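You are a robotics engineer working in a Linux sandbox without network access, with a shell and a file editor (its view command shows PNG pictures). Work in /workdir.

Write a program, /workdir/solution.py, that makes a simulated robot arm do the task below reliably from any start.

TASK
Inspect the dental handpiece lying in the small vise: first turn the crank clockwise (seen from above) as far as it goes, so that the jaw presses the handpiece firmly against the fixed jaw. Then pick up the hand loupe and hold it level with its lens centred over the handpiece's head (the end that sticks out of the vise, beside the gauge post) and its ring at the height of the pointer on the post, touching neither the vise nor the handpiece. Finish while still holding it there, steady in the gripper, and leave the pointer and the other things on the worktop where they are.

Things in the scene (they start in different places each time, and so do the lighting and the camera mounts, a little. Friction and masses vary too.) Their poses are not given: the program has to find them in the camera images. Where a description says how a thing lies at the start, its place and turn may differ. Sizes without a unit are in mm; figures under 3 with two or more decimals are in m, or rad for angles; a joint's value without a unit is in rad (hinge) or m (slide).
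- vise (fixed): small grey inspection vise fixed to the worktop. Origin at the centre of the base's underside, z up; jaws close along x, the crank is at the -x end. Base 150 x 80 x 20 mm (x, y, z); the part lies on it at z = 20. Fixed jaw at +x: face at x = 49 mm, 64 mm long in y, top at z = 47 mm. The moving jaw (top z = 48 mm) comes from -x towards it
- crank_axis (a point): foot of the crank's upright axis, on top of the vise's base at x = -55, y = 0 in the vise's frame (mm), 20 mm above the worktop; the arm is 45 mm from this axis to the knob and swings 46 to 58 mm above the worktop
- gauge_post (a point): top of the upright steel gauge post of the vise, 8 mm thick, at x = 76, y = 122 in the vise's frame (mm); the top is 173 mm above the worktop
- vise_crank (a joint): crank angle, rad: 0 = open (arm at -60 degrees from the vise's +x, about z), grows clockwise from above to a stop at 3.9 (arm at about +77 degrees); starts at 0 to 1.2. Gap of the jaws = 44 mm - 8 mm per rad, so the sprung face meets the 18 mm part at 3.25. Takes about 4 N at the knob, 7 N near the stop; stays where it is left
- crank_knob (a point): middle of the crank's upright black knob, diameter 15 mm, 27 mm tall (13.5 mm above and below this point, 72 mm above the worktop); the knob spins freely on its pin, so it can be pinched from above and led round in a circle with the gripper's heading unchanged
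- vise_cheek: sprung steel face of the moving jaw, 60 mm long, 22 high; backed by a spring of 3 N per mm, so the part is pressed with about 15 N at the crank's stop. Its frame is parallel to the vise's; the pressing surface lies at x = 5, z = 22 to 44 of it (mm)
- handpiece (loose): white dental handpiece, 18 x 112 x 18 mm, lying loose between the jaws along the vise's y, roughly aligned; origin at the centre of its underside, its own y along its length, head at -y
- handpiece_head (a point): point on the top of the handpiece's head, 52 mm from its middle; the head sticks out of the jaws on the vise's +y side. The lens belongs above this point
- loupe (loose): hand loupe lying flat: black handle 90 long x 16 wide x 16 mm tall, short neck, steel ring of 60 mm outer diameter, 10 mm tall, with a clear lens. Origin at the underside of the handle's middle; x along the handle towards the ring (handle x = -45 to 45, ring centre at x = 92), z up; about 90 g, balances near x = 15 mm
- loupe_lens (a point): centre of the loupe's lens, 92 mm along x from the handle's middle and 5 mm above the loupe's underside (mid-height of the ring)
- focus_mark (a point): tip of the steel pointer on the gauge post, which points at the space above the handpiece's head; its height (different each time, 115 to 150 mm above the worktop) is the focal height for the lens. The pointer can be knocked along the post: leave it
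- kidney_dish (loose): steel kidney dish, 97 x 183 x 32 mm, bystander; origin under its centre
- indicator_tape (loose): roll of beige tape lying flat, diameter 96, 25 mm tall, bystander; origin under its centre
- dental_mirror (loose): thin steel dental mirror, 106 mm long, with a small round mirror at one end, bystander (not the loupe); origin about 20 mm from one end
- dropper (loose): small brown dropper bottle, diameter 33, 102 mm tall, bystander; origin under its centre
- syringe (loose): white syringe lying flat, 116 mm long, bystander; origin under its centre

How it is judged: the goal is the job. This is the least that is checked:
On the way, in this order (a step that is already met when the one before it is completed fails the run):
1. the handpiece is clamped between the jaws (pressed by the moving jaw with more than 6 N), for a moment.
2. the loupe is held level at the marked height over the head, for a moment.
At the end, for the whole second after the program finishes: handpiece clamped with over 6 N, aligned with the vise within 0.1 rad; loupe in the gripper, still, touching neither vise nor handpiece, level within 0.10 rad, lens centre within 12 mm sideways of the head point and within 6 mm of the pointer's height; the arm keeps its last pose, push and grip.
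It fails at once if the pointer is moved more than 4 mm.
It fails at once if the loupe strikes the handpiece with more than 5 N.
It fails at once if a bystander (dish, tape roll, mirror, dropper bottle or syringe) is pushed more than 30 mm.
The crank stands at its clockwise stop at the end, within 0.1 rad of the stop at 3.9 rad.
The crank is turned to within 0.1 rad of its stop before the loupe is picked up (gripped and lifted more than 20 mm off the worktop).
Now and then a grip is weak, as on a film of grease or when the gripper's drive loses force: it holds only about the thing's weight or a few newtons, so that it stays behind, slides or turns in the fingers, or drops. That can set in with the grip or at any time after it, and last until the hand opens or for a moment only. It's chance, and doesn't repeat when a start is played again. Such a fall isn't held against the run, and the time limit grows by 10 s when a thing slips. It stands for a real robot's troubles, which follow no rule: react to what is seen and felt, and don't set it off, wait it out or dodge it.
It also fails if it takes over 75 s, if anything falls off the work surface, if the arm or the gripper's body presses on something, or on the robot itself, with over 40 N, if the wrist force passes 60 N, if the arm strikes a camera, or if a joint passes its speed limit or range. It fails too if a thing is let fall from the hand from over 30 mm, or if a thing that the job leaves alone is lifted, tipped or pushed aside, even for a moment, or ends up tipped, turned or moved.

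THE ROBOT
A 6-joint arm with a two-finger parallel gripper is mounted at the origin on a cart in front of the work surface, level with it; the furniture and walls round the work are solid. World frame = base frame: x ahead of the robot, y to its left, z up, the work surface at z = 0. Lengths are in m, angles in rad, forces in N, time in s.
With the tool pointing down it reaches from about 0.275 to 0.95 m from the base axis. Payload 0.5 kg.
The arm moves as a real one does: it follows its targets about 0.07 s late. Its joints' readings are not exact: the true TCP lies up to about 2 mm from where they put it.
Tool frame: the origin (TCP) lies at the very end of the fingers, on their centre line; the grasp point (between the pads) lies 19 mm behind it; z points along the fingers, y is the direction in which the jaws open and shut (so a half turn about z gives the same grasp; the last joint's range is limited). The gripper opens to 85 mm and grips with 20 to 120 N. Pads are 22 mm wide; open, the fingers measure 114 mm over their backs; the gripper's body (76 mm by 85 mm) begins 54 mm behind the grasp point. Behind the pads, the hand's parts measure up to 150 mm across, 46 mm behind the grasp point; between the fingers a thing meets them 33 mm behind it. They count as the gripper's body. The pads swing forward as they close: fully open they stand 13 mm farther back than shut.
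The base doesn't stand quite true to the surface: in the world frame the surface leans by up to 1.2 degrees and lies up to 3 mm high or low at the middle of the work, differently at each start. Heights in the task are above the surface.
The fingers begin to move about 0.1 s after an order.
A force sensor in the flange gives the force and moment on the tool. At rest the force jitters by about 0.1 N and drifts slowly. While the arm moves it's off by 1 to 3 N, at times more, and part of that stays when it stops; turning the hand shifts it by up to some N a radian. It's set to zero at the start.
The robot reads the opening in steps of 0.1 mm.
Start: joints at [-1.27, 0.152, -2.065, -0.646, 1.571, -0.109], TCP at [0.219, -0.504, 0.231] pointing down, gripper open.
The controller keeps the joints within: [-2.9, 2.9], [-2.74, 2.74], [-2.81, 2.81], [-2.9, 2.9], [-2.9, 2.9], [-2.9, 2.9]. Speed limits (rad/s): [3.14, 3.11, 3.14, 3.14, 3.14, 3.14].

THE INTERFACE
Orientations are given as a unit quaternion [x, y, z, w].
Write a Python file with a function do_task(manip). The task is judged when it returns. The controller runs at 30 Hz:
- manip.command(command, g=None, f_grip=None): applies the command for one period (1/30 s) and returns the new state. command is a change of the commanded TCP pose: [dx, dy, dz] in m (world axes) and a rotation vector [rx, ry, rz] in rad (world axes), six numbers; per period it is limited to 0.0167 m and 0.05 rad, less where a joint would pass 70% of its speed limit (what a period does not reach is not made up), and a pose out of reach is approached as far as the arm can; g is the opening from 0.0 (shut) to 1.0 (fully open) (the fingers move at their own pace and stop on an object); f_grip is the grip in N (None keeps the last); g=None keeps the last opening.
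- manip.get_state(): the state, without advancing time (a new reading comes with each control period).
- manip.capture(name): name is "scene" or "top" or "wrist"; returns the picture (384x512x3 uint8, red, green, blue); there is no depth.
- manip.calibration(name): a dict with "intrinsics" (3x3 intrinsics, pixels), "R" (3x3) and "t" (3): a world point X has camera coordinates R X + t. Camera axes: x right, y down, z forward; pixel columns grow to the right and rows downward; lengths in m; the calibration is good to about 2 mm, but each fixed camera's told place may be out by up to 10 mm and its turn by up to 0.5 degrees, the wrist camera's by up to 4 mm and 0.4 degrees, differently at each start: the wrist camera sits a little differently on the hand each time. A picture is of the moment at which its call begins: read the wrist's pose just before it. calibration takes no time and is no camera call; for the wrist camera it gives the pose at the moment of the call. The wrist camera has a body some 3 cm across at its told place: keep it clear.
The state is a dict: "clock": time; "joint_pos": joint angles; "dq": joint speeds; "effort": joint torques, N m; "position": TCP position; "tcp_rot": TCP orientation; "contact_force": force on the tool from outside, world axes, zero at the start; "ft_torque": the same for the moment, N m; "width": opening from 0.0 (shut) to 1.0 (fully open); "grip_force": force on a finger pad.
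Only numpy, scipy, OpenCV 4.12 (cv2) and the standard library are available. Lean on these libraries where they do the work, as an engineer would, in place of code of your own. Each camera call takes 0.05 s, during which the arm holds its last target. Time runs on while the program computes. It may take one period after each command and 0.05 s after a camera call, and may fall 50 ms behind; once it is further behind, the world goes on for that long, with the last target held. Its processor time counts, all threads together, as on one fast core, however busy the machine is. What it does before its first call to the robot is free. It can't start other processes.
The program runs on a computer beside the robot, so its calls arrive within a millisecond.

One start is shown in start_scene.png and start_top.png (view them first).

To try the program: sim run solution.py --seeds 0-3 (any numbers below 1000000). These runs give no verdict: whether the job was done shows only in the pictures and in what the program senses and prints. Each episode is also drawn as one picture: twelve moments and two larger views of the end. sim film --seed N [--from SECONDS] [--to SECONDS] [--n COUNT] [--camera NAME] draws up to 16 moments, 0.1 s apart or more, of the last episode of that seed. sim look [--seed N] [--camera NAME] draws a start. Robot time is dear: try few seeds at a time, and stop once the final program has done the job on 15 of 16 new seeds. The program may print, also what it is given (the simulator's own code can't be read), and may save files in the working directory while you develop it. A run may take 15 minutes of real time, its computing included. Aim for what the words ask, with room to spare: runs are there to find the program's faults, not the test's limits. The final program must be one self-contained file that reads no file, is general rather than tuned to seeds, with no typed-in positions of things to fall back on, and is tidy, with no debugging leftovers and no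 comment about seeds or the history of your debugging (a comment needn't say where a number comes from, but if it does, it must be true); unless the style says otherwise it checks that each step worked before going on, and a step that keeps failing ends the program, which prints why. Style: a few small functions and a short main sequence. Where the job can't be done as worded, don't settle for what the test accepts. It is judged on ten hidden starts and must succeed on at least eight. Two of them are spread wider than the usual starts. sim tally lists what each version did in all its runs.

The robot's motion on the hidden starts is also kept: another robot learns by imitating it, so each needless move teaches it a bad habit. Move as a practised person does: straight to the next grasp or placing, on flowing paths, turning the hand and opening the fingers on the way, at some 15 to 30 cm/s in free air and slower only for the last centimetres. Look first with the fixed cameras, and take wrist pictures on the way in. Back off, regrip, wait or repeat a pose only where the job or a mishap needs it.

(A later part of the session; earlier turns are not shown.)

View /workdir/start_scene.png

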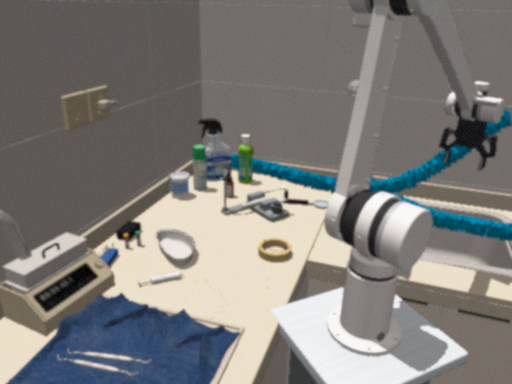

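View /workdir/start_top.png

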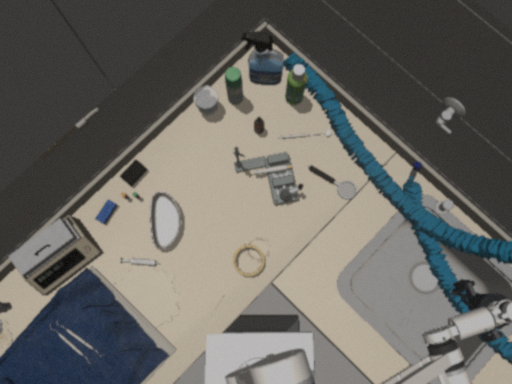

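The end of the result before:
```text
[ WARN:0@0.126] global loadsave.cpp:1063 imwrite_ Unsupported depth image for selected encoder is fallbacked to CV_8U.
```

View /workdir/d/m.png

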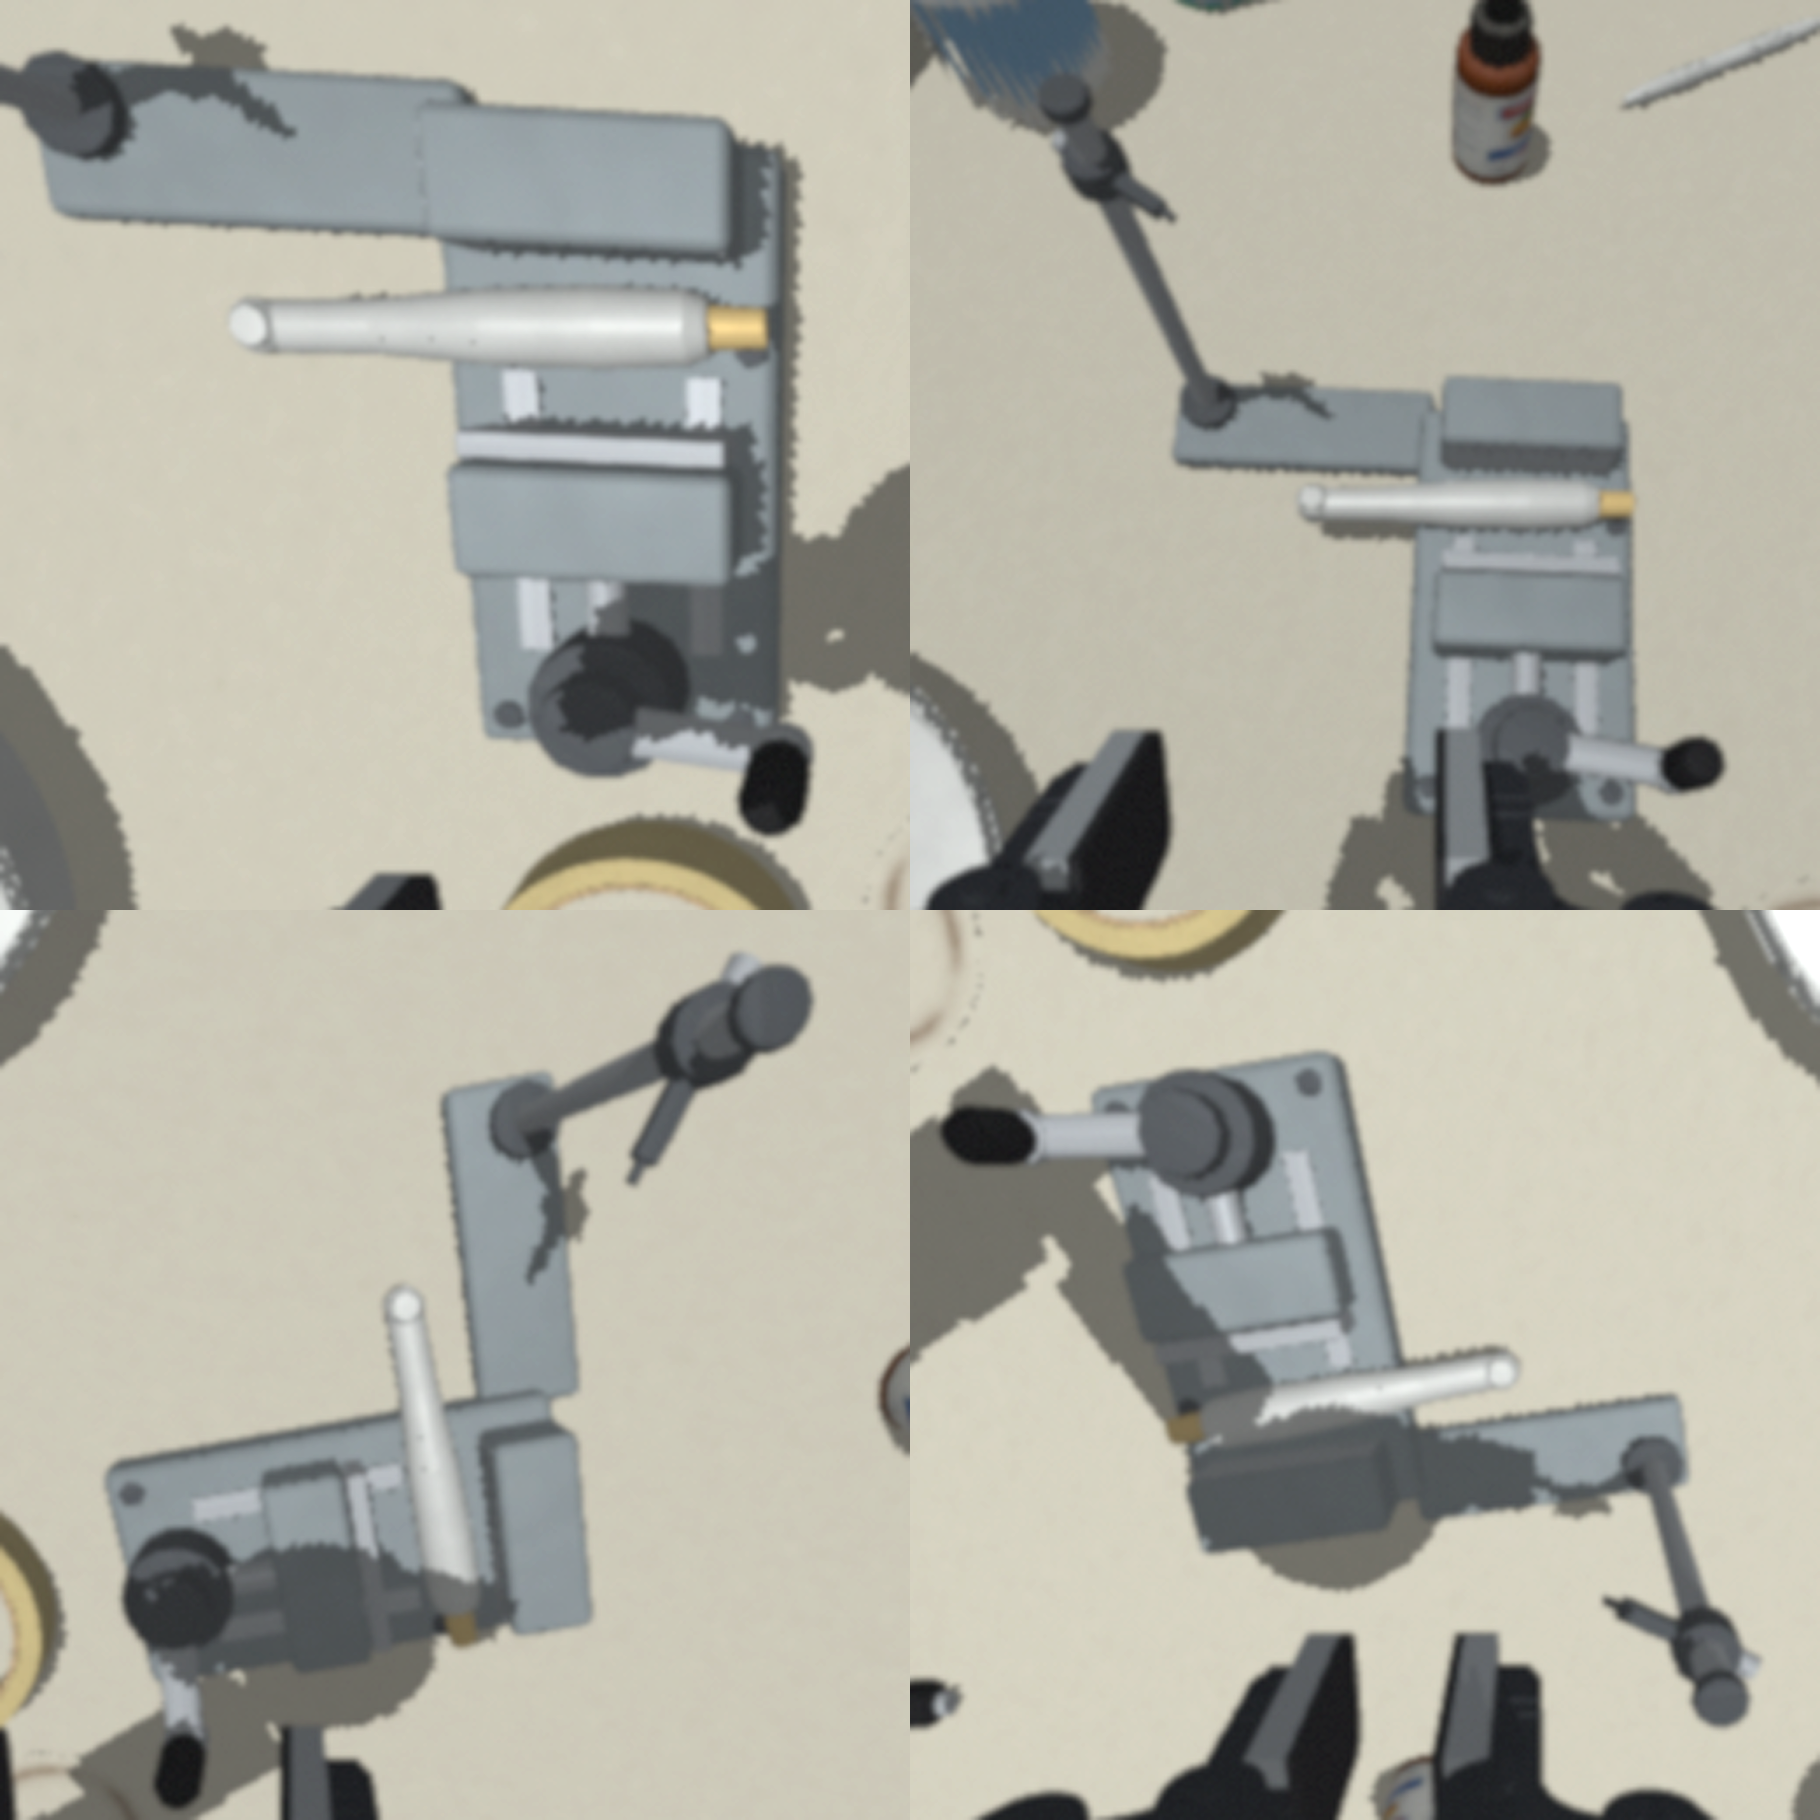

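```bash
cd /workdir; cat > ba.py <<'E'
import pickle,cv2,numpy as np
from scipy.optimize import least_squares
from scipy.spatial.transform import Rotation as Rot
np.set_printoptions(suppress=True,precision=2,linewidth=150)
V,L=pickle.load(open('d/ex0.pkl','rb'))
for s,c,_ in V:
    R=Rot.from_quat(s['tcp_rot']).as_matrix(); print(1e3*R.T@(-c['R'].T@c['t']-s['position']), Rot.from_matrix(R.T@c['R'].T).as_euler('ZYX',degrees=True))
O={6:(0,0,0,0),7:(910,0,100,30),8:(0,910,170,5),10:(910,910,70,30)}
N=None
P={'top':((76,122,173),{7:(1064,95),8:(775,1007),10:(1722,1702)}),
'tip':((N,N,N),{7:(1173,218),8:(631,1183),10:(1606,1603)}),
'sh':((N,N,N),{7:(1160,208),8:(643,1160),10:(1622,1610)}),
'head':((N,N,N),{6:(248,324),7:(1312,499),8:(405,1305),10:(1502,1371)}),
'brass':((N,N,N),{6:(738,328),7:(1616,503),8:(460,1628),10:(1185,1428)}),
'screw':((N,N,20),{6:(510,714),8:(132,1494),10:(1309,1082)}),
'screw2':((N,N,20),{7:(1611,794)}),
'j1':((49,-32,47),{6:(729,250),7:(1623,445),8:(514,1634),10:(1188,1482)}),
'j2':((49,32,47),{7:(1442,440),8:(497,1442)}),
'j3':((N,-32,47),{6:(731,120),7:(1622,384),8:(592,1622),10:(1203,1554)}),
'j4':((N,32,47),{6:(420,102),7:(1444,377),8:(577,1431)}),
'o1':((N,N,N),{6:(54,213),7:(1175,460),8:(446,1090),10:(1678,1398)}),
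'o2':((N,N,N),{8:(551,1072),10:(1688,1480)}),
'o3':((N,N,N),{6:(460,82),7:(1432,394),8:(578,1393)}),
'hub':((-55,0,N),{10:(1178,1132)}),
'b':((-75,40,20),{6:(485,738),8:(107,1470),10:(1335,1052)}),
'b2':((-75,-40,20),{7:(1636,818)}),
'b3':((75,-40,20),{6:(780,146),7:(1629,422)}),
}
def pts(x):
    k=12;o={}
    for n,(p,_) in P.items():
        q=[]
        for a in p:
            if a is None: q.append(x[k]);k+=1
            else:q.append(a)
        o[n]=np.array(q,float)
    return o
def res(x):
    r=[]
    for n,p in pts(x).items():
        W=Rot.from_euler('ZYX',x[3:6]).apply(p)+x[:3]
        for v,uv in P[n][1].items():
            c=V[v][1];o=O[v];uv=(np.array(uv)-o[:2]+.5)/3.5-.5+o[2:]
            q=c['intrinsics']@(Rot.from_rotvec(x[9:12]/57.3).apply(c['R']@W+c['t']*1e3)+x[6:9]); r+=list(q[:2]/q[2]-uv)
    return np.r_[r,x[6:9]/5,x[9:12]/.5]
x=np.r_[565,46,0,-.35,0,0,np.zeros(6),np.zeros(sum(a is None for p,_ in P.values() for a in p))]
s=least_squares(res,x);print(s.x[:3],s.x[3:6]*57.3,s.x[6:12],s.fun.std());print(s.fun)
for n,p in pts(s.x).items():print(n,p)
def z(i,x,y,w,h,f): return cv2.resize(V[i][2][y:y+h,x:x+w,::-1],None,fx=f,fy=f,interpolation=cv2.INTER_CUBIC)
a=z(3,40,235,300,110,6); b=np.rot90(z(3,175,20,110,300,6))
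cv2.imwrite('d/m.png',(255*(np.vstack([a,b])/255)**.6).astype('uint8'))
E
python ba.py; mkdir -p d/top; (for s in $(seq 20 99); do p=$(sim look --seed $s --camera top | cut -d' ' -f2); mv $p d/top/$s.png; done); for i in $(seq 4 15); do cp pics/look_$i.png d/top/$((i-2)).png; done; ls d/top | wc -l
```

View /workdir/d/m.png

```text
[  78.67   25.54 -143.39] [ 89.98  -0.08 -17.94]
[  78.67   25.54 -143.39] [ 89.98  -0.08 -17.94]
[  78.67   25.53 -143.4 ] [ 89.98  -0.08 -17.94]
[  78.66   25.55 -143.38] [ 89.98  -0.08 -17.94]
[  78.68   25.54 -143.38] [ 89.98  -0.08 -17.94]
[  78.66   25.54 -143.38] [ 89.98  -0.08 -17.94]
[  78.67   25.53 -143.39] [ 89.98  -0.08 -17.94]
[  78.67   25.54 -143.39] [ 89.98  -0.08 -17.94]
[  78.68   25.53 -143.39] [ 89.98  -0.08 -17.94]
[  78.67   25.53 -143.39] [ 89.98  -0.08 -17.94]
[  78.68   25.54 -143.38] [ 89.98  -0.08 -17.94]
[560.25  50.89  -1.29] [-22.23   0.7    0.53] [ 3.01  3.67 -1.44  0.02 -0.34  0.22] 0.497386046533377
[ 1.31  1.02  0.24 -0.31  0.15  0.32  0.06 -0.27  0.14 -0.37 -0.49 -0.44  0.   -0.1   0.08 -0.23 -0.33 -0.21  0.28  0.48 -0.23 -0.57 -0.04 -0.
  0.25  0.33  0.02  0.33  0.15  0.04  0.3   0.13  0.39  0.17  0.95 -0.59 -0.21 -0.43  0.58 -0.53 -0.   -0.    0.47  0.28 -0.04  1.16  0.33  0.52
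 -1.02  0.61 -0.45  0.37 -1.09  0.57 -0.12 -0.09 -0.01  0.23  0.03  0.23  0.36 -0.06 -1.2  -0.08 -0.18 -0.04 -0.4  -0.46  0.25  0.07 -0.45 -0.82
 -0.27  0.48  0.49 -0.09  0.01  0.1   0.14 -0.    0.03  0.36  0.35 -0.4   0.21 -0.38 -0.02  1.37 -1.04 -0.52 -1.11 -0.   -0.14 -0.6   0.14  0.15
  0.38 -0.41  0.23 -1.59  0.6   0.73 -0.29  0.05 -0.68  0.44]
top [ 76. 122. 173.]
tip [ 59.52 100.45 152.35]
sh [ 61.62 103.85 153.04]
head [29.16 76.64 39.02]
brass [ 33.65 -31.91  34.06]
screw [-67.56  30.82  20.  ]
screw2 [-67.22 -31.41  20.  ]
j1 [ 49. -32.  47.]
j2 [49. 32. 47.]
j3 [ 74.02 -32.    47.  ]
j4 [74.15 32.   47.  ]
o1 [ 52.94 134.58  13.17]
o2 [ 89.65 135.84  -2.63]
o3 [85.82 36.13 11.69]
hub [-55.     0.    61.58]
b [-75.  40.  20.]
b2 [-75. -40.  20.]
b3 [ 75. -40.  20.]
92
```

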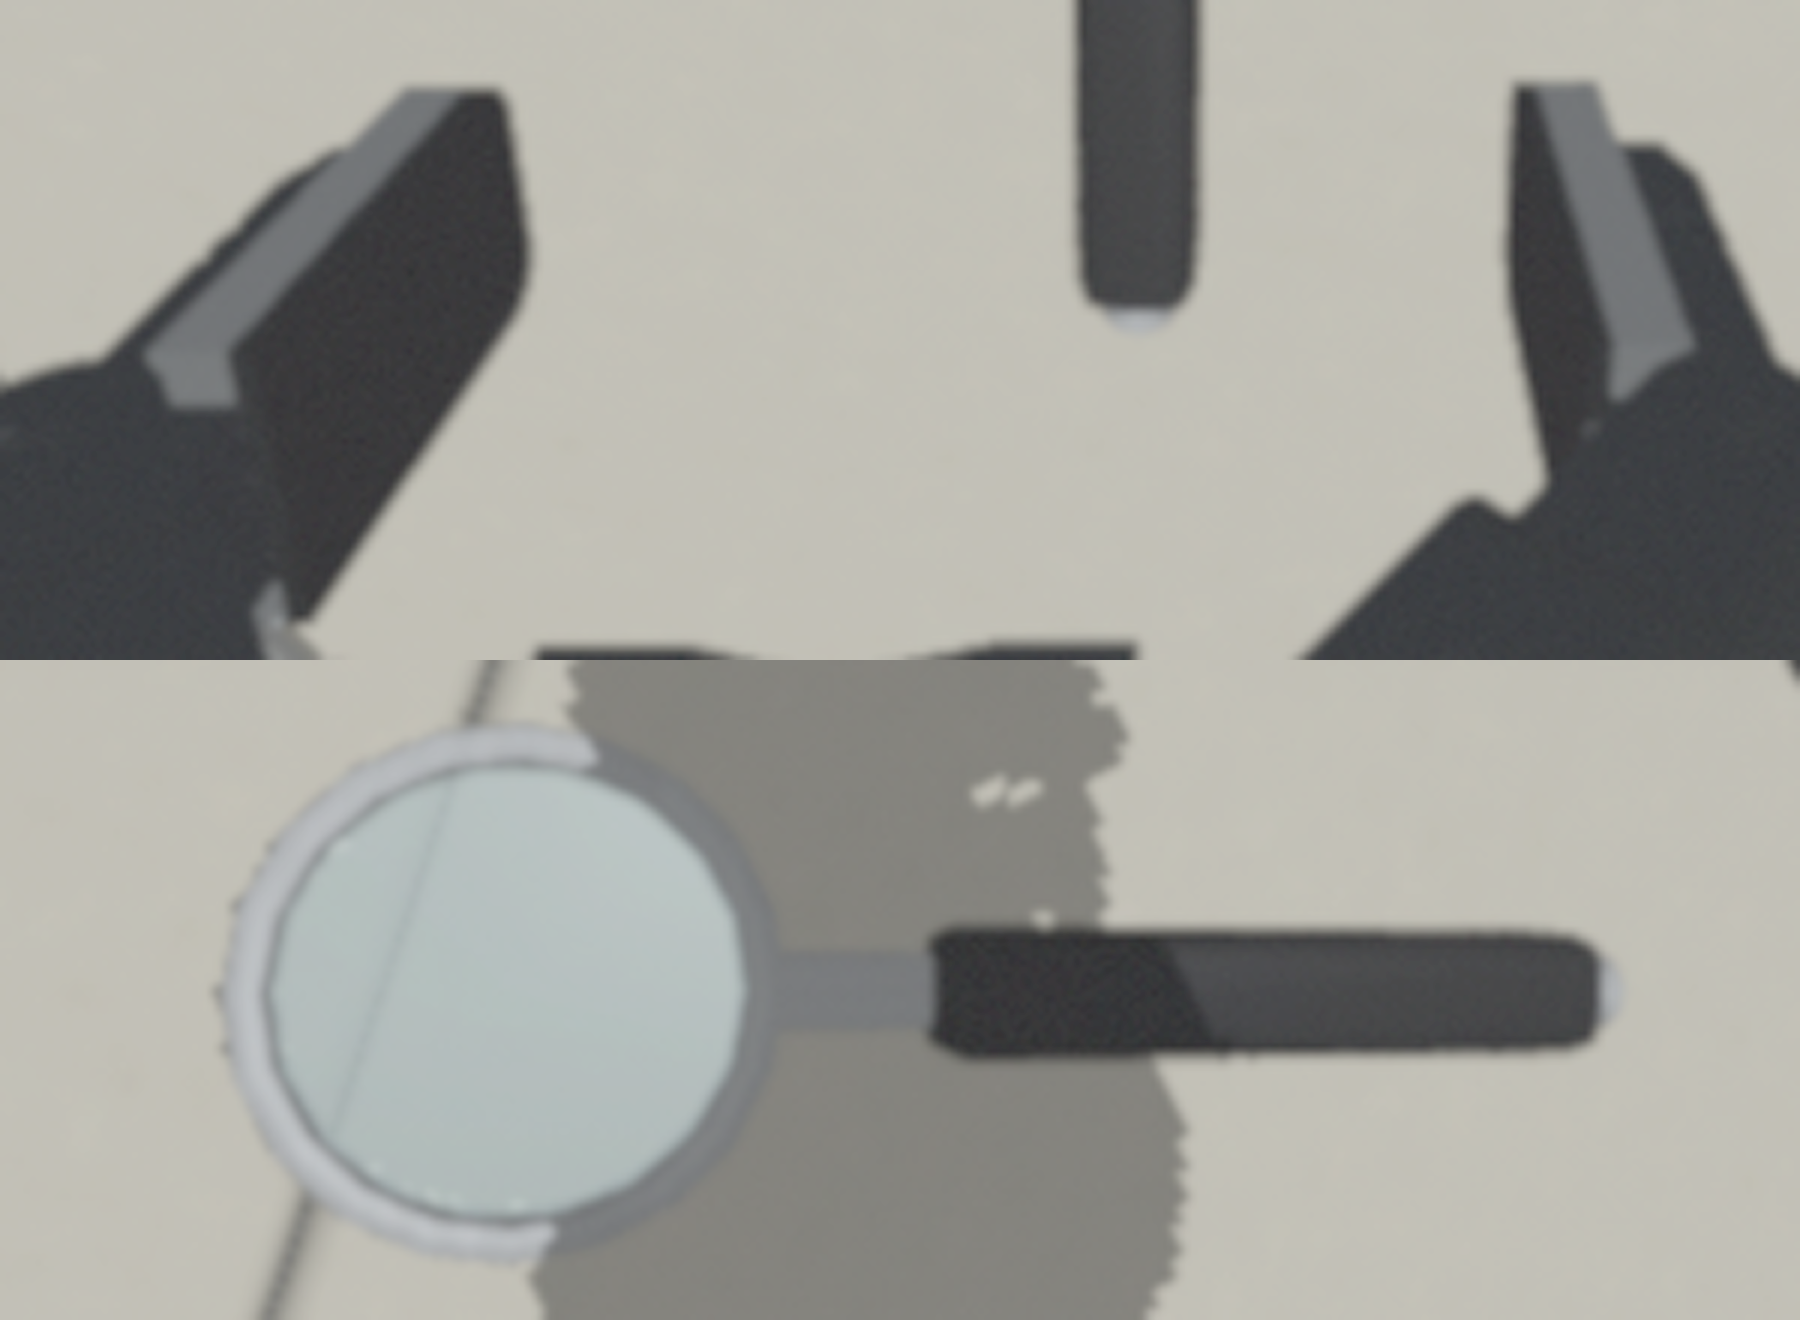

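```bash
cd /workdir; cat > vis.py <<'E'
import itertools
from collections import namedtuple

import cv2
import numpy as np
from scipy.spatial.transform import Rotation

MM = 1e-3
View = namedtuple("View", "projection image")


# ---------------------------------------------------------------- geometry

def pose(x=0.0, y=0.0, z=0.0, yaw=0.0, pitch=0.0, roll=0.0):
    T = np.eye(4)
    T[:3, :3] = Rotation.from_euler("ZYX", [yaw, pitch, roll]).as_matrix()
    T[:3, 3] = x, y, z
    return T


def coords(T):
    """The inverse of pose()."""
    return np.r_[T[:3, 3], Rotation.from_matrix(T[:3, :3]).as_euler("ZYX")]


def apply(T, points):
    return np.asarray(points) @ T[:3, :3].T + T[:3, 3]


def project(projection, points):
    p = apply(projection, points)
    return p[..., :2] / np.maximum(p[..., 2:], 0.01)


def wrap(angle):
    return (angle + np.pi) % (2 * np.pi) - np.pi


def box(x, y, z, bevel=0.0):
    """Corner points (m) of a bevelled box with the given ranges (mm)."""
    corners = np.array(list(itertools.product(x, y, z)), float)
    inward = np.sign(corners.mean(0) - corners) * bevel
    return np.vstack([corners + inward * (1 - axis) for axis in np.eye(3)]) * MM


def rod(start, end, radius):
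    """Rim points (m) of a cylinder between two points (mm)."""
    across = np.linalg.svd([np.subtract(end, start)])[2][1:]
    a = np.linspace(0, 2 * np.pi, 32, endpoint=False)
    rim = radius * np.c_[np.cos(a), np.sin(a)] @ across
    return np.vstack([rim + start, rim + end]) * MM


# ---------------------------------------------------------------- vision

def sample(image, pixels):
    pixels = pixels.astype(np.float32)
    return cv2.remap(image, pixels, None, cv2.INTER_LINEAR, borderMode=cv2.BORDER_REPLICATE)


def outline(view, shape, T):
    """Visible outline of a shape at pose T: points in its own frame, and their image normals."""
    hidden = np.zeros(view.image.shape[:2], np.uint8)
    points, normals = [], []
    for solid in shape:
        pixels = project(view.projection @ T, solid)
        hull = cv2.convexHull(pixels.astype(np.float32), returnPoints=False)[:, 0]
        hull = np.r_[hull, hull[0]]
        sides = np.diff(pixels[hull], axis=0)
        lengths = np.linalg.norm(sides, axis=1)
        along = np.r_[0, lengths.cumsum()]
        at = np.linspace(0, along[-1], int(min(along[-1] / 3, 150)) + 1, endpoint=False)
        side = np.searchsorted(along, at, "right") - 1
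        p = np.column_stack([np.interp(at, along, c) for c in solid[hull].T])
        uv = project(view.projection @ T, p).round().astype(int)
        seen = ((uv > 3) & (uv < np.array(hidden.shape[::-1]) - 4)).all(1)
        seen[seen] = hidden[uv[seen, 1], uv[seen, 0]] == 0
        points.append(p[seen])
        normals.append((sides[side, ::-1] * [1, -1] / lengths[side, None])[seen])
        cv2.fillConvexPoly(hidden, pixels[hull].round().astype(np.int32), 1)
    return np.vstack(points), np.vstack(normals)


OPPONENT = np.float32([[1 / 3, 1 / 3, 1 / 3], [1.5, 0, -1.5], [-0.75, 1.5, -0.75]])

def contrast(a, b):
    """Relative difference between two arrays of colours."""
    d = a - b
    return np.sqrt(np.einsum("...i,...i", d, d)) / (a[..., 0] + b[..., 0] + 40)


def search(views, shape, T, shifts):
    """T moved by whichever of the shifts (own frame) puts the outline on the clearest edges."""
    score = np.zeros(len(shifts))
    for view in views:
        points, normals = outline(view, shape, T @ pose(*shifts.mean(0)))
        if len(points):
            uv = project(view.projection @ T, points + shifts[:, None])
            edge = contrast(sample(view.image, uv + 1.5 * normals), sample(view.image, uv - 1.5 * normals))
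            score += np.sqrt(edge).sum(1)
    return T @ pose(*shifts[score.argmax()])


def edge_offsets(view, shape, T, reach):
    """Pixel offsets from the outline to edges within reach, their weights and pose Jacobian."""
    points, normals = outline(view, shape, T)
    if not len(points):
        return np.zeros(0), np.zeros(0), np.zeros((0, 6))
    P = view.projection @ T
    uv = project(P, points)
    steps = np.arange(-reach - 1, reach + 1.1, 0.25)
    profile = sample(view.image, uv[:, None] + steps[:, None] * normals[:, None])
    d = profile[:, 6:] - profile[:, :-6]
    slope, steps = np.sqrt(np.einsum("...i,...i", d, d)), steps[4:-4]
    peaks = slope[:, 1:-1] * (slope[:, 1:-1] >= np.maximum(slope[:, 2:], slope[:, :-2]))
    best = (np.sqrt(peaks) * np.exp(-(steps / reach) ** 2)).argmax(1)
    weight = np.clip((peaks[np.arange(len(best)), best] - 4) / 8, 0, 1)
    shift = (normals @ P[:2, :3] - (normals * uv).sum(1)[:, None] * P[2, :3]) / apply(P, points)[:, 2:]
    return steps[best], weight, np.c_[shift, np.cross(points, shift)[:, ::-1]]


def fit(views, shape, T, spread, reaches=(6, 4, 3, 2, 2)):
    """Refine pose T, known to within spread, on image edges. Also gives the share of outline matched."""
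    x = np.zeros(6)
    prior = np.diag(1 / np.square(spread))
    for reach in reaches:
        found = [edge_offsets(view, shape, T @ pose(*x), reach) for view in views]
        offset, weight, J = (np.concatenate(part) for part in zip(*found))
        step = np.zeros(6)
        for _ in range(4):
            w = 0.3 * weight / (1 + ((offset - J @ step) / (0.3 * reach)) ** 2)
            step = np.linalg.solve(J.T * w @ J + prior, J.T * w @ offset - prior @ x)
        x += step
    return T @ pose(*x), (weight * (abs(offset) < 1.1)).sum() / max(len(offset), 1)


def grid(x, y=0.0, z=0.0, step=2 * MM):
    """All shifts up to the given distances along each axis."""
    axes = [np.arange(-r, r + step / 2, step) for r in (x, y, z)]
    return np.array(list(itertools.product(*axes)))
E
cat > dims.py <<'E'
import pickle,time
from vis import *
np.set_printoptions(suppress=True,precision=2,linewidth=150)
V,L=pickle.load(open('d/ex0.pkl','rb'))
def hand(s):
    H=np.eye(4);H[:3,:3]=Rotation.from_quat(s['tcp_rot']).as_matrix()*[1,-1,-1];H[:3,3]=s['position'];return H
def view(i,mount=np.eye(4)):
    s,c,im=V[i];H=hand(s)
    return View(c['intrinsics']@np.c_[c['R'],c['t']]@H@mount@np.linalg.inv(H),cv2.GaussianBlur(cv2.transform(im.astype('f'),OPPONENT),(3,3),.6))
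def draw(im,v,items,f=4,crop=None):
    o=cv2.resize((255*(im[...,::-1]/255)**.7).astype('uint8'),None,fx=f,fy=f,interpolation=cv2.INTER_CUBIC)
    for sh,T in items:
        for u in project(v.projection@T,outline(v,sh,T)[0]): cv2.circle(o,tuple(((u+.5)*f-.5).round().astype(int).tolist()),1,(0,0,255),-1)
    if crop: x,y,w,h=crop;o=o[y*f:(y+h)*f,x*f:(x+w)*f]
    return o
def show(T): return coords(T)*[1e3,1e3,1e3,57.3,57.3,57.3]
D=dict(capr=6.5,cap0=168,cap1=173,footr=9,foot1=18,hubr=19,hub1=44,hub2r=13,hub2=61,ox0=53,ox1=86,oy=135,oz=12,jx=74,
 ph=150,colr=8.5,col0=-7,col1=7,plen=23,tip=27,pr=2.5,pang=52.5,bev=1.5,
 x=560,y=51,z=-1,yaw=-22.2,pi=.7,ro=.5,mx=-3,my=-3,mz=0,m3=0,m4=0,m5=0)
def shape(d):
    g=type('g',(),d);u=np.array([-np.cos(g.pang/57.3),-np.sin(g.pang/57.3),0]);c=np.array([76,122,g.ph])
    return [rod((76,122,g.cap0),(76,122,g.cap1),g.capr),rod(c+[0,0,g.col0],c+[0,0,g.col1],g.colr),rod(c,c+u*g.plen,g.pr),rod(c,c+u*g.tip,1.1),
     rod((76,122,g.foot1),(76,122,170),4),rod((76,122,g.oz),(76,122,g.foot1),g.footr),rod((-55,0,g.hub1),(-55,0,g.hub2),g.hub2r),rod((-55,0,20),(-55,0,g.hub1),g.hubr),
     box((49,g.jx),(-32,32),(20,47),g.bev),box((-75,75),(-40,40),(0,20),g.bev),box((g.ox0,g.ox1),(36,g.oy),(0,g.oz),g.bev)]
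def TT(d): return pose(d['x']*MM,d['y']*MM,d['z']*MM,d['yaw']/57.3,d['pi']/57.3,d['ro']/57.3)
def MT(d): return pose(d['mx']*MM,d['my']*MM,d['mz']*MM,d['m3']/57.3,d['m4']/57.3,d['m5']/57.3)
def solve(D,shape,TT,ids,fixed=(),sig={}):
    from scipy.optimize import least_squares
    keys=[k for k in D if k not in fixed];x0=np.array([D[k] for k in keys],float);x=x0.copy()
    dd=lambda x:{**D,**dict(zip(keys,x))}
    def PP(i,d):
        s,c,_=V[i];H=hand(s);return c['intrinsics']@np.c_[c['R'],c['t']]@H@MT(d)@np.linalg.inv(H)@(TT(d) if TT else H)
    for reach in (4,3,2,2,2):
        d=dd(x);obs=[];sh=shape(d);A=np.vstack(sh)
        for i in ids:
            v=view(i,MT(d));T=TT(d) if TT else hand(V[i][0]);p,n=outline(v,sh,T);o,w,_=edge_offsets(v,sh,T,reach)
            E=[];k=0
            for s in sh:
                h=cv2.convexHull(project(v.projection@T,s).astype('f'),returnPoints=False)[:,0]+k;k+=len(s);E+=list(zip(h,np.roll(h,-1)))
            E=np.array(E);a,b=A[E[:,0]],A[E[:,1]];t=np.clip(((p[:,None]-a)*(b-a)).sum(2)/((b-a)**2).sum(1),0,1)
            j=np.linalg.norm(a+t[...,None]*(b-a)-p[:,None],axis=2).argmin(1)
            obs.append((i,E[j],t[np.arange(len(j)),j][:,None],n,project(v.projection@T,p)+o[:,None]*n,w))
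        def res(x):
            d=dd(x);A=np.vstack(shape(d))
            return np.concatenate([w*((project(PP(i,d),A[e[:,0]]*(1-t)+A[e[:,1]]*t)-u)*n).sum(1) for i,e,t,n,u,w in obs]+[(x-x0)/[sig.get(k,8) for k in keys]])
        x=least_squares(res,x,loss='cauchy',f_scale=.6,max_nfev=10).x
    d=dd(x);print({k:round(float(d[k]),2) for k in keys});return d
if __name__=='__main__':
    d=solve(D,shape,TT,[5,6,7,8,9,10],sig=dict(m3=.3,m4=.3,m5=.3))
    M={k:d[k] for k in('mx','my','mz','m3','m4','m5')}
    z=lambda i,x,y:draw(V[i][2],view(i,MT(d)),[(shape(d),TT(d))],3,(x,y,260,260))
    top=np.vstack([np.hstack([z(6,0,0),z(7,100,30)]),np.hstack([z(8,170,5),z(10,70,30)])])
    ls=lambda d:[box((-45,d['hx']),(-d['hw'],d['hw']),(0,16),d['bev']),rod((92,0,d['lz']-.01),(92,0,d['lz']),d['ri']),rod((92,0,2),(92,0,8),d['ro_'])]
    l=solve(dict(M,x=592,y=-207,z=0,yaw=-117,pi=0,ro=0,hx=45,hw=8,bev=3,lz=8,ri=25.5,ro_=30),ls,TT,[0,1,2,3,4,7],fixed=M)
    fs=lambda d:[box((-d['w'],d['w']),(s*d['y0'],s*d['y1']),(d['z0'],d['z1']),d['bev']) for s in(1,-1)]
    f=solve(dict(M,w=11,y0=42.5,y1=50,z0=13,z1=50,bev=.5),fs,None,[0,1,2,3,4],fixed=('m3','m4','m5','y0'))
    a=draw(V[3][2],view(3,MT(d)),[(ls(l),TT(l))],3,(100,40,260,260));b=draw(V[3][2],view(3,MT(f)),[(fs(f),hand(V[3][0]))],3,(62,120,260,260))
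    cv2.imwrite('d/m.png',np.hstack([top,np.vstack([a,b])]))
E
time python dims.py
```

View /workdir/d/m.png

```text
{'capr': 5.87, 'cap0': 170.34, 'cap1': 172.72, 'footr': 10.66, 'foot1': 16.7, 'hubr': 17.17, 'hub1': 45.44, 'hub2r': 17.66, 'hub2': 45.44, 'ox0': 53.08, 'ox1': 87.02, 'oy': 135.31, 'oz': 11.62, 'jx': 75.35, 'ph': 149.14, 'colr': 7.7, 'col0': -4.32, 'col1': 4.12, 'plen': 21.65, 'tip': 25.8, 'pr': 2.6, 'pang': 54.97, 'bev': 2.71, 'x': 559.76, 'y': 50.91, 'z': 0.59, 'yaw': -22.14, 'pi': 0.21, 'ro': 0.68, 'mx': -2.83, 'my': -2.17, 'mz': 3.17, 'm3': -0.32, 'm4': -0.05, 'm5': 0.42}
{'x': 598.12, 'y': -198.05, 'z': -2.65, 'yaw': -118.36, 'pi': -0.15, 'ro': -3.16, 'hx': 52.94, 'hw': 8.0, 'bev': 3.48, 'lz': 2.82, 'ri': 27.67, 'ro_': 27.56}
{'mx': 0.05, 'my': -2.32, 'mz': 6.18, 'w': 6.88, 'y1': 47.77, 'z0': 18.22, 'z1': 49.77, 'bev': -2.61}

real	0m2.451s
user	0m7.407s
sys	0m0.158s
```

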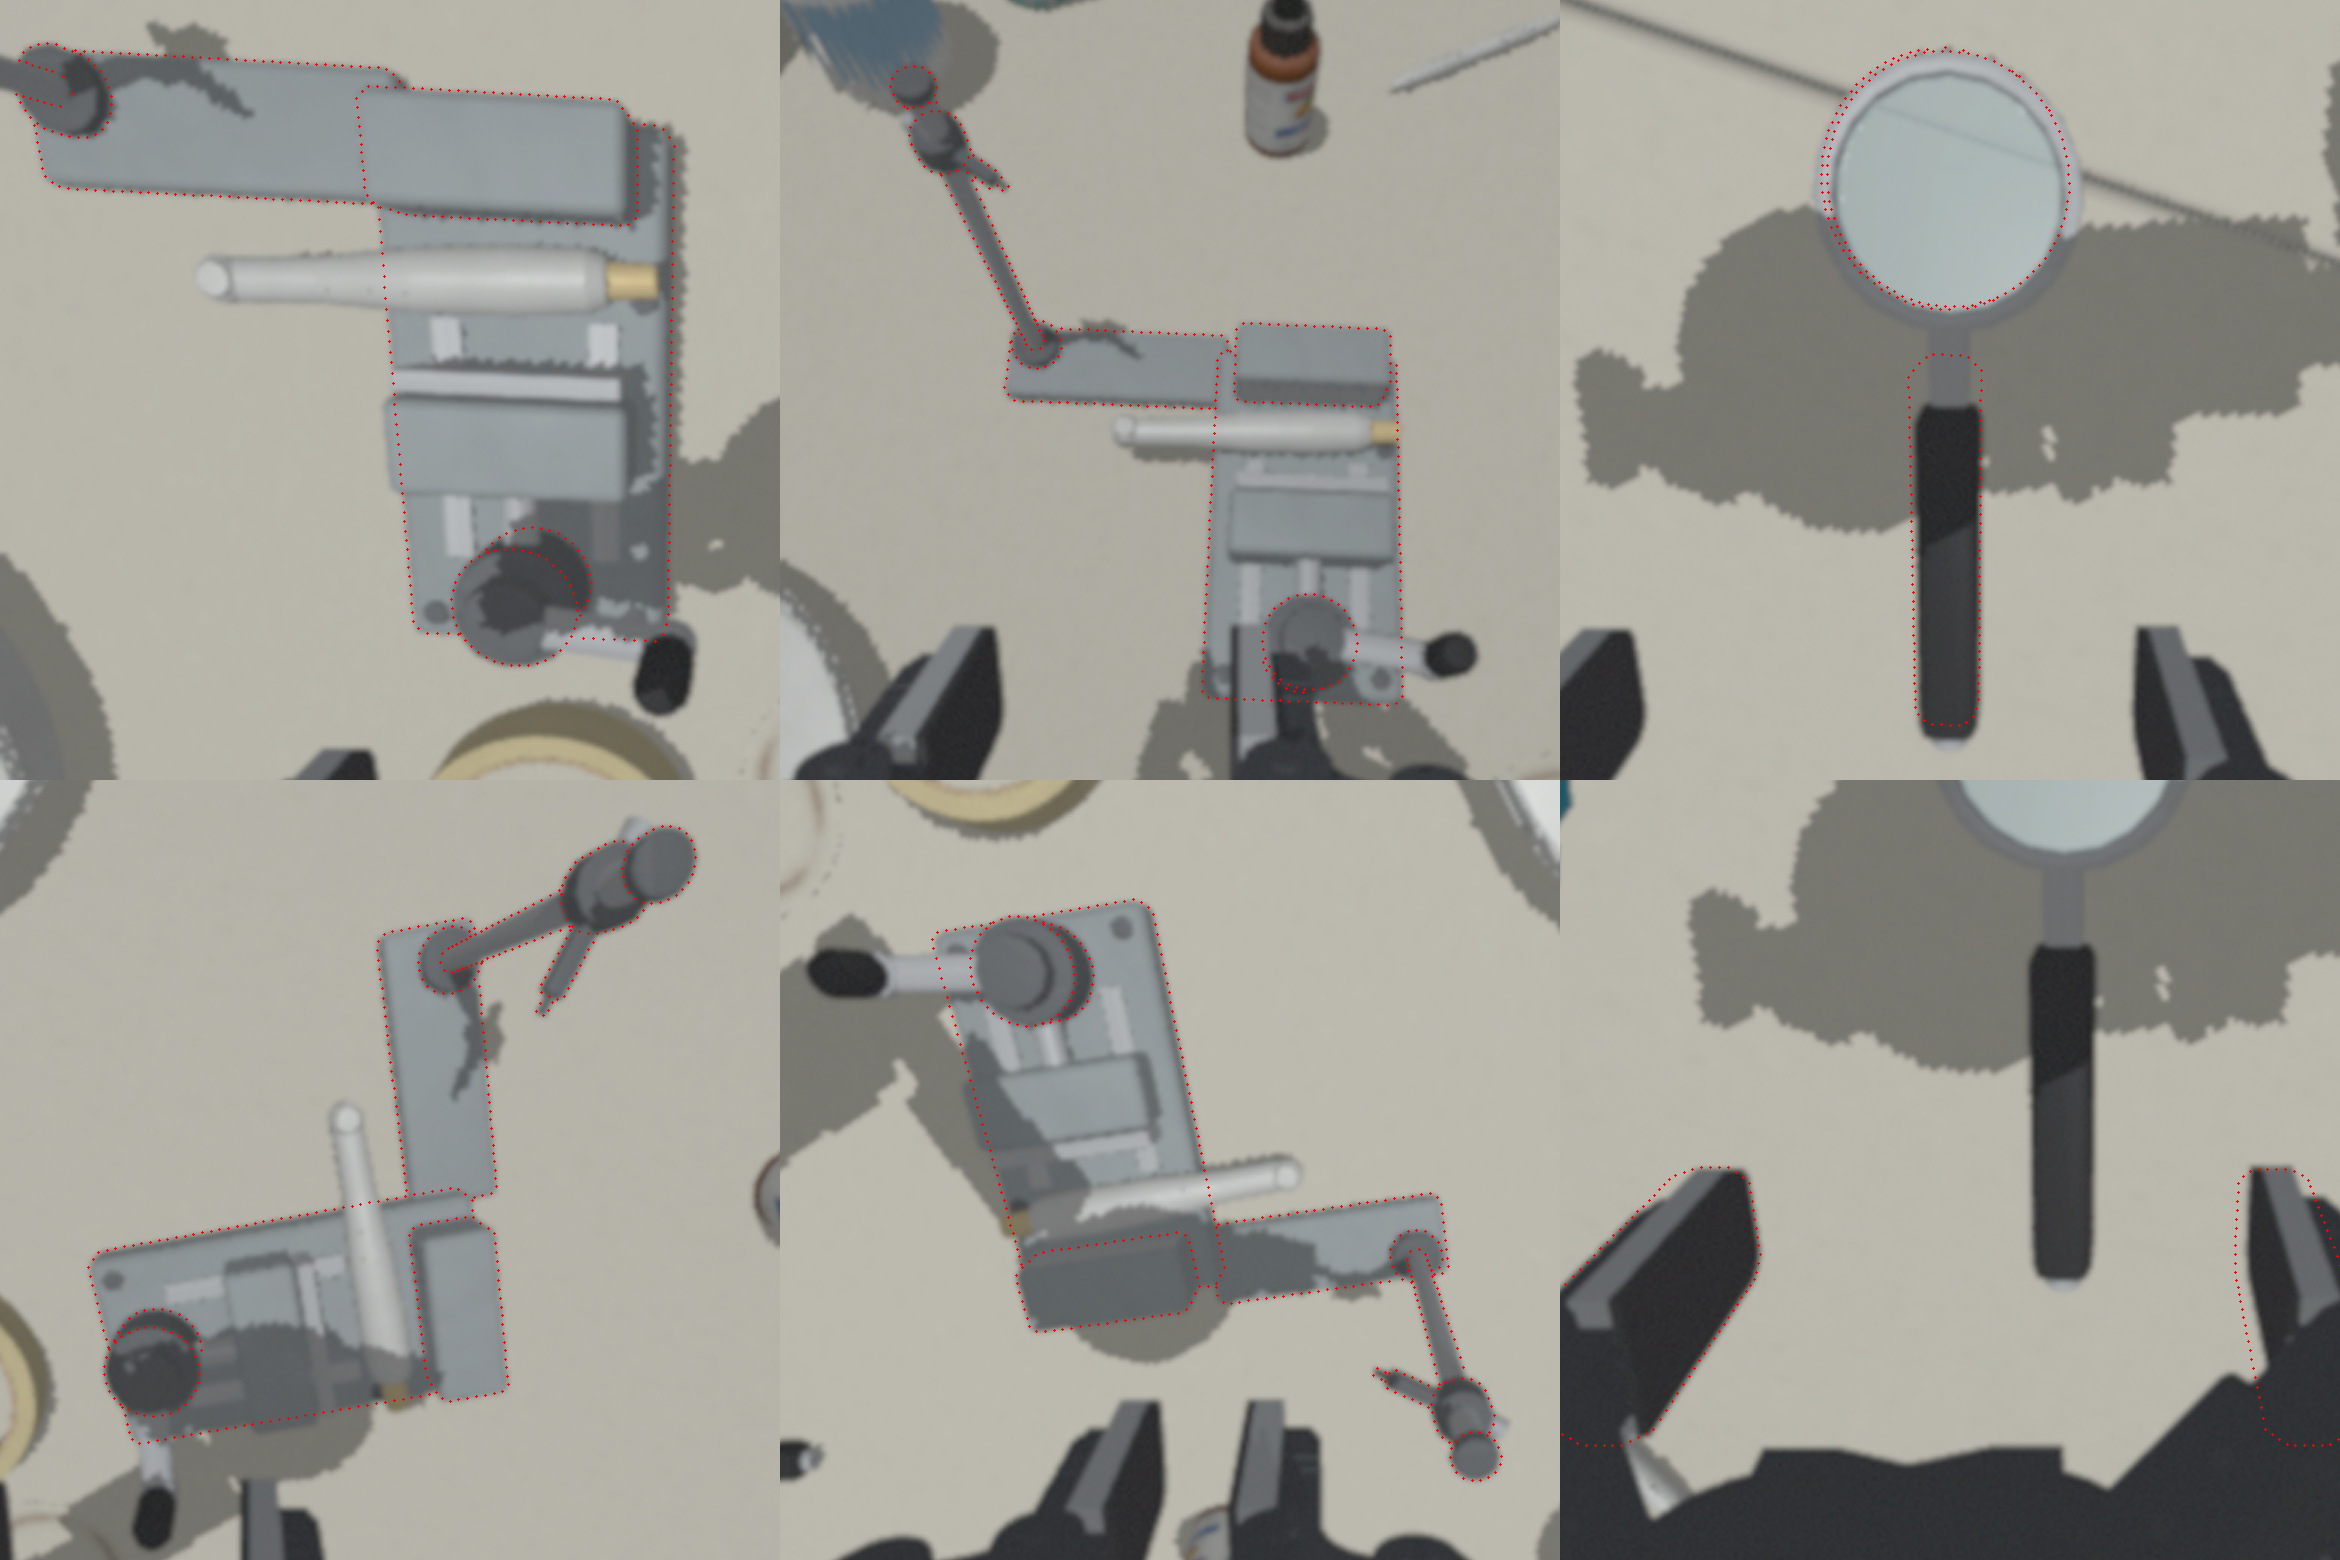

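```bash
cd /workdir; cat > dims2.py <<'E'
from dims import *
M={'mx': -2.83, 'my': -2.17, 'mz': 3.17, 'm3': -0.32, 'm4': -0.05, 'm5': 0.42}
ls=lambda d:[box((-45,d['hx']),(-d['hw'],d['hw']),(0,16),d['bev']),rod((92,0,d['lz']-.01),(92,0,d['lz']),d['ri']),rod((92,0,d['r0']),(92,0,d['r1']),d['ro_']),box((45,63),(-d['nw'],d['nw']),(2,8))]
l=dict(M,x=592,y=-207,z=0,yaw=-118,pi=0,ro=0,hx=45,hw=8,bev=3,lz=8,ri=25.5,ro_=30,r0=1,r1=9,nw=5)
T=search([view(3,MT(M))],ls(l),TT(l),grid(.025,.025));T,q=fit([view(3,MT(M))],ls(l),T,[.01,.01,.005,.1,.02,.02]);print(show(T),q)
for i in (0,1,2,3,4):
    a,q=fit([view(i,MT(M))],ls(l),T,[.01,.01,.005,.1,.02,.02]);print(i,show(a),q)
l.update(zip(('x','y','z','yaw','pi','ro'),show(T)))
l=solve(l,ls,TT,[2,3,3,4,7],fixed=M,sig=dict(pi=1,ro=1))
fs=lambda d:[box((-d['w'],d['w']),(s*d['y0'],s*d['y1']),(d['z0'],d['z1']),d['bev']) for s in(1,-1)]
f=dict(M,w=11,y0=42.5,y1=49.5,z0=13,z1=50,bev=.5)
for i in range(7):
    H=hand(V[i][0]);T=search([view(i)],fs(f),H,grid(.005,.005,.005,.001));T,q=fit([view(i)],fs(f),T,[.003]*3+[.004]*3,(3,2,2));print(show(np.linalg.inv(H)@T),q)
f.update(zip(M,show(np.linalg.inv(H)@T)))
vi=pose(.55976,.05091,.00059,-22.14/57.3,.21/57.3,.68/57.3)
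hs=lambda d:[rod((0,0,d['h0']),(0,0,d['h1']),d['hr']),rod((0,d['b0'],d['bz']),(0,d['b1'],d['bz']),d['br']),rod((0,d['b1'],29),(0,-45,29),9),np.vstack([rod((0,-45,29),(0,-44,29),d['n0']),rod((0,-5,d['nz']),(0,-4,d['nz']),d['n1'])])]
HT=lambda d:vi@TT(d)
h=solve(dict(M,x=29,y=76.5,z=0,yaw=2.3,pi=0,ro=0,h0=26,h1=37,hr=5,b0=-114,b1=-102,bz=30,br=4,n0=8,n1=5,nz=31),hs,HT,[5,6,7,8,9,10],fixed=[*M,'z','pi','ro'])
a=draw(V[3][2],view(3,MT(l)),[(ls(l),TT(l))],3,(100,40,260,260));b=draw(V[3][2],view(3,MT(f)),[(fs(f),hand(V[3][0]))],3,(62,120,260,260))
z=lambda i,x,y:draw(V[i][2],view(i,MT(M)),[(hs(h),HT(h))],3,(x,y,260,260))
cv2.imwrite('d/m.png',np.vstack([np.hstack([a,b]),np.hstack([z(6,0,0),z(8,170,5)])]))
E
python dims2.py
```

View /workdir/d/m.png

```text
[ 599.29 -195.63   -2.97 -118.43    0.49    0.53] 0.8253492
0 [ 601.   -196.17   -3.79 -118.45    0.84    0.75] 0.7965875
1 [ 600.61 -194.99   -3.95 -118.6     0.91    0.43] 0.8805486
2 [ 600.05 -195.62   -2.19 -118.5     0.51    0.41] 0.86161673
3 [ 599.38 -195.59   -2.74 -118.44    0.73    1.05] 0.82218945
4 [ 600.5  -195.35   -2.98 -118.5     0.51    0.32] 0.8859872
{'x': 599.33, 'y': -195.64, 'z': -2.21, 'yaw': -118.33, 'pi': 1.07, 'ro': 0.36, 'hx': 42.59, 'hw': 7.67, 'bev': 2.6, 'lz': 5.41, 'ri': 26.16, 'ro_': 30.46, 'r0': 1.72, 'r1': 5.41, 'nw': 4.53}
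[-2.44 -2.44  3.65  0.01  0.01  0.01] 0.62383884
[-2.51 -2.41  3.6  -0.01  0.01  0.02] 0.6226423
[-2.48 -2.41  3.63  0.    0.01  0.02] 0.63225806
[-2.46 -2.42  3.5   0.02  0.01  0.02] 0.62580645
[-2.49 -2.4   3.63  0.01  0.01  0.02] 0.62580645
[-2.44 -2.41  3.43  0.04  0.    0.03] 0.62478256
[-2.48 -2.41  3.63  0.01  0.01  0.02] 0.6084958
{'x': 29.08, 'y': 76.25, 'yaw': 3.05, 'h0': 22.8, 'h1': 35.94, 'hr': 4.93, 'b0': -113.77, 'b1': -101.42, 'bz': 29.61, 'br': 4.63, 'n0': 6.37, 'n1': 4.84, 'nz': 25.02}
```

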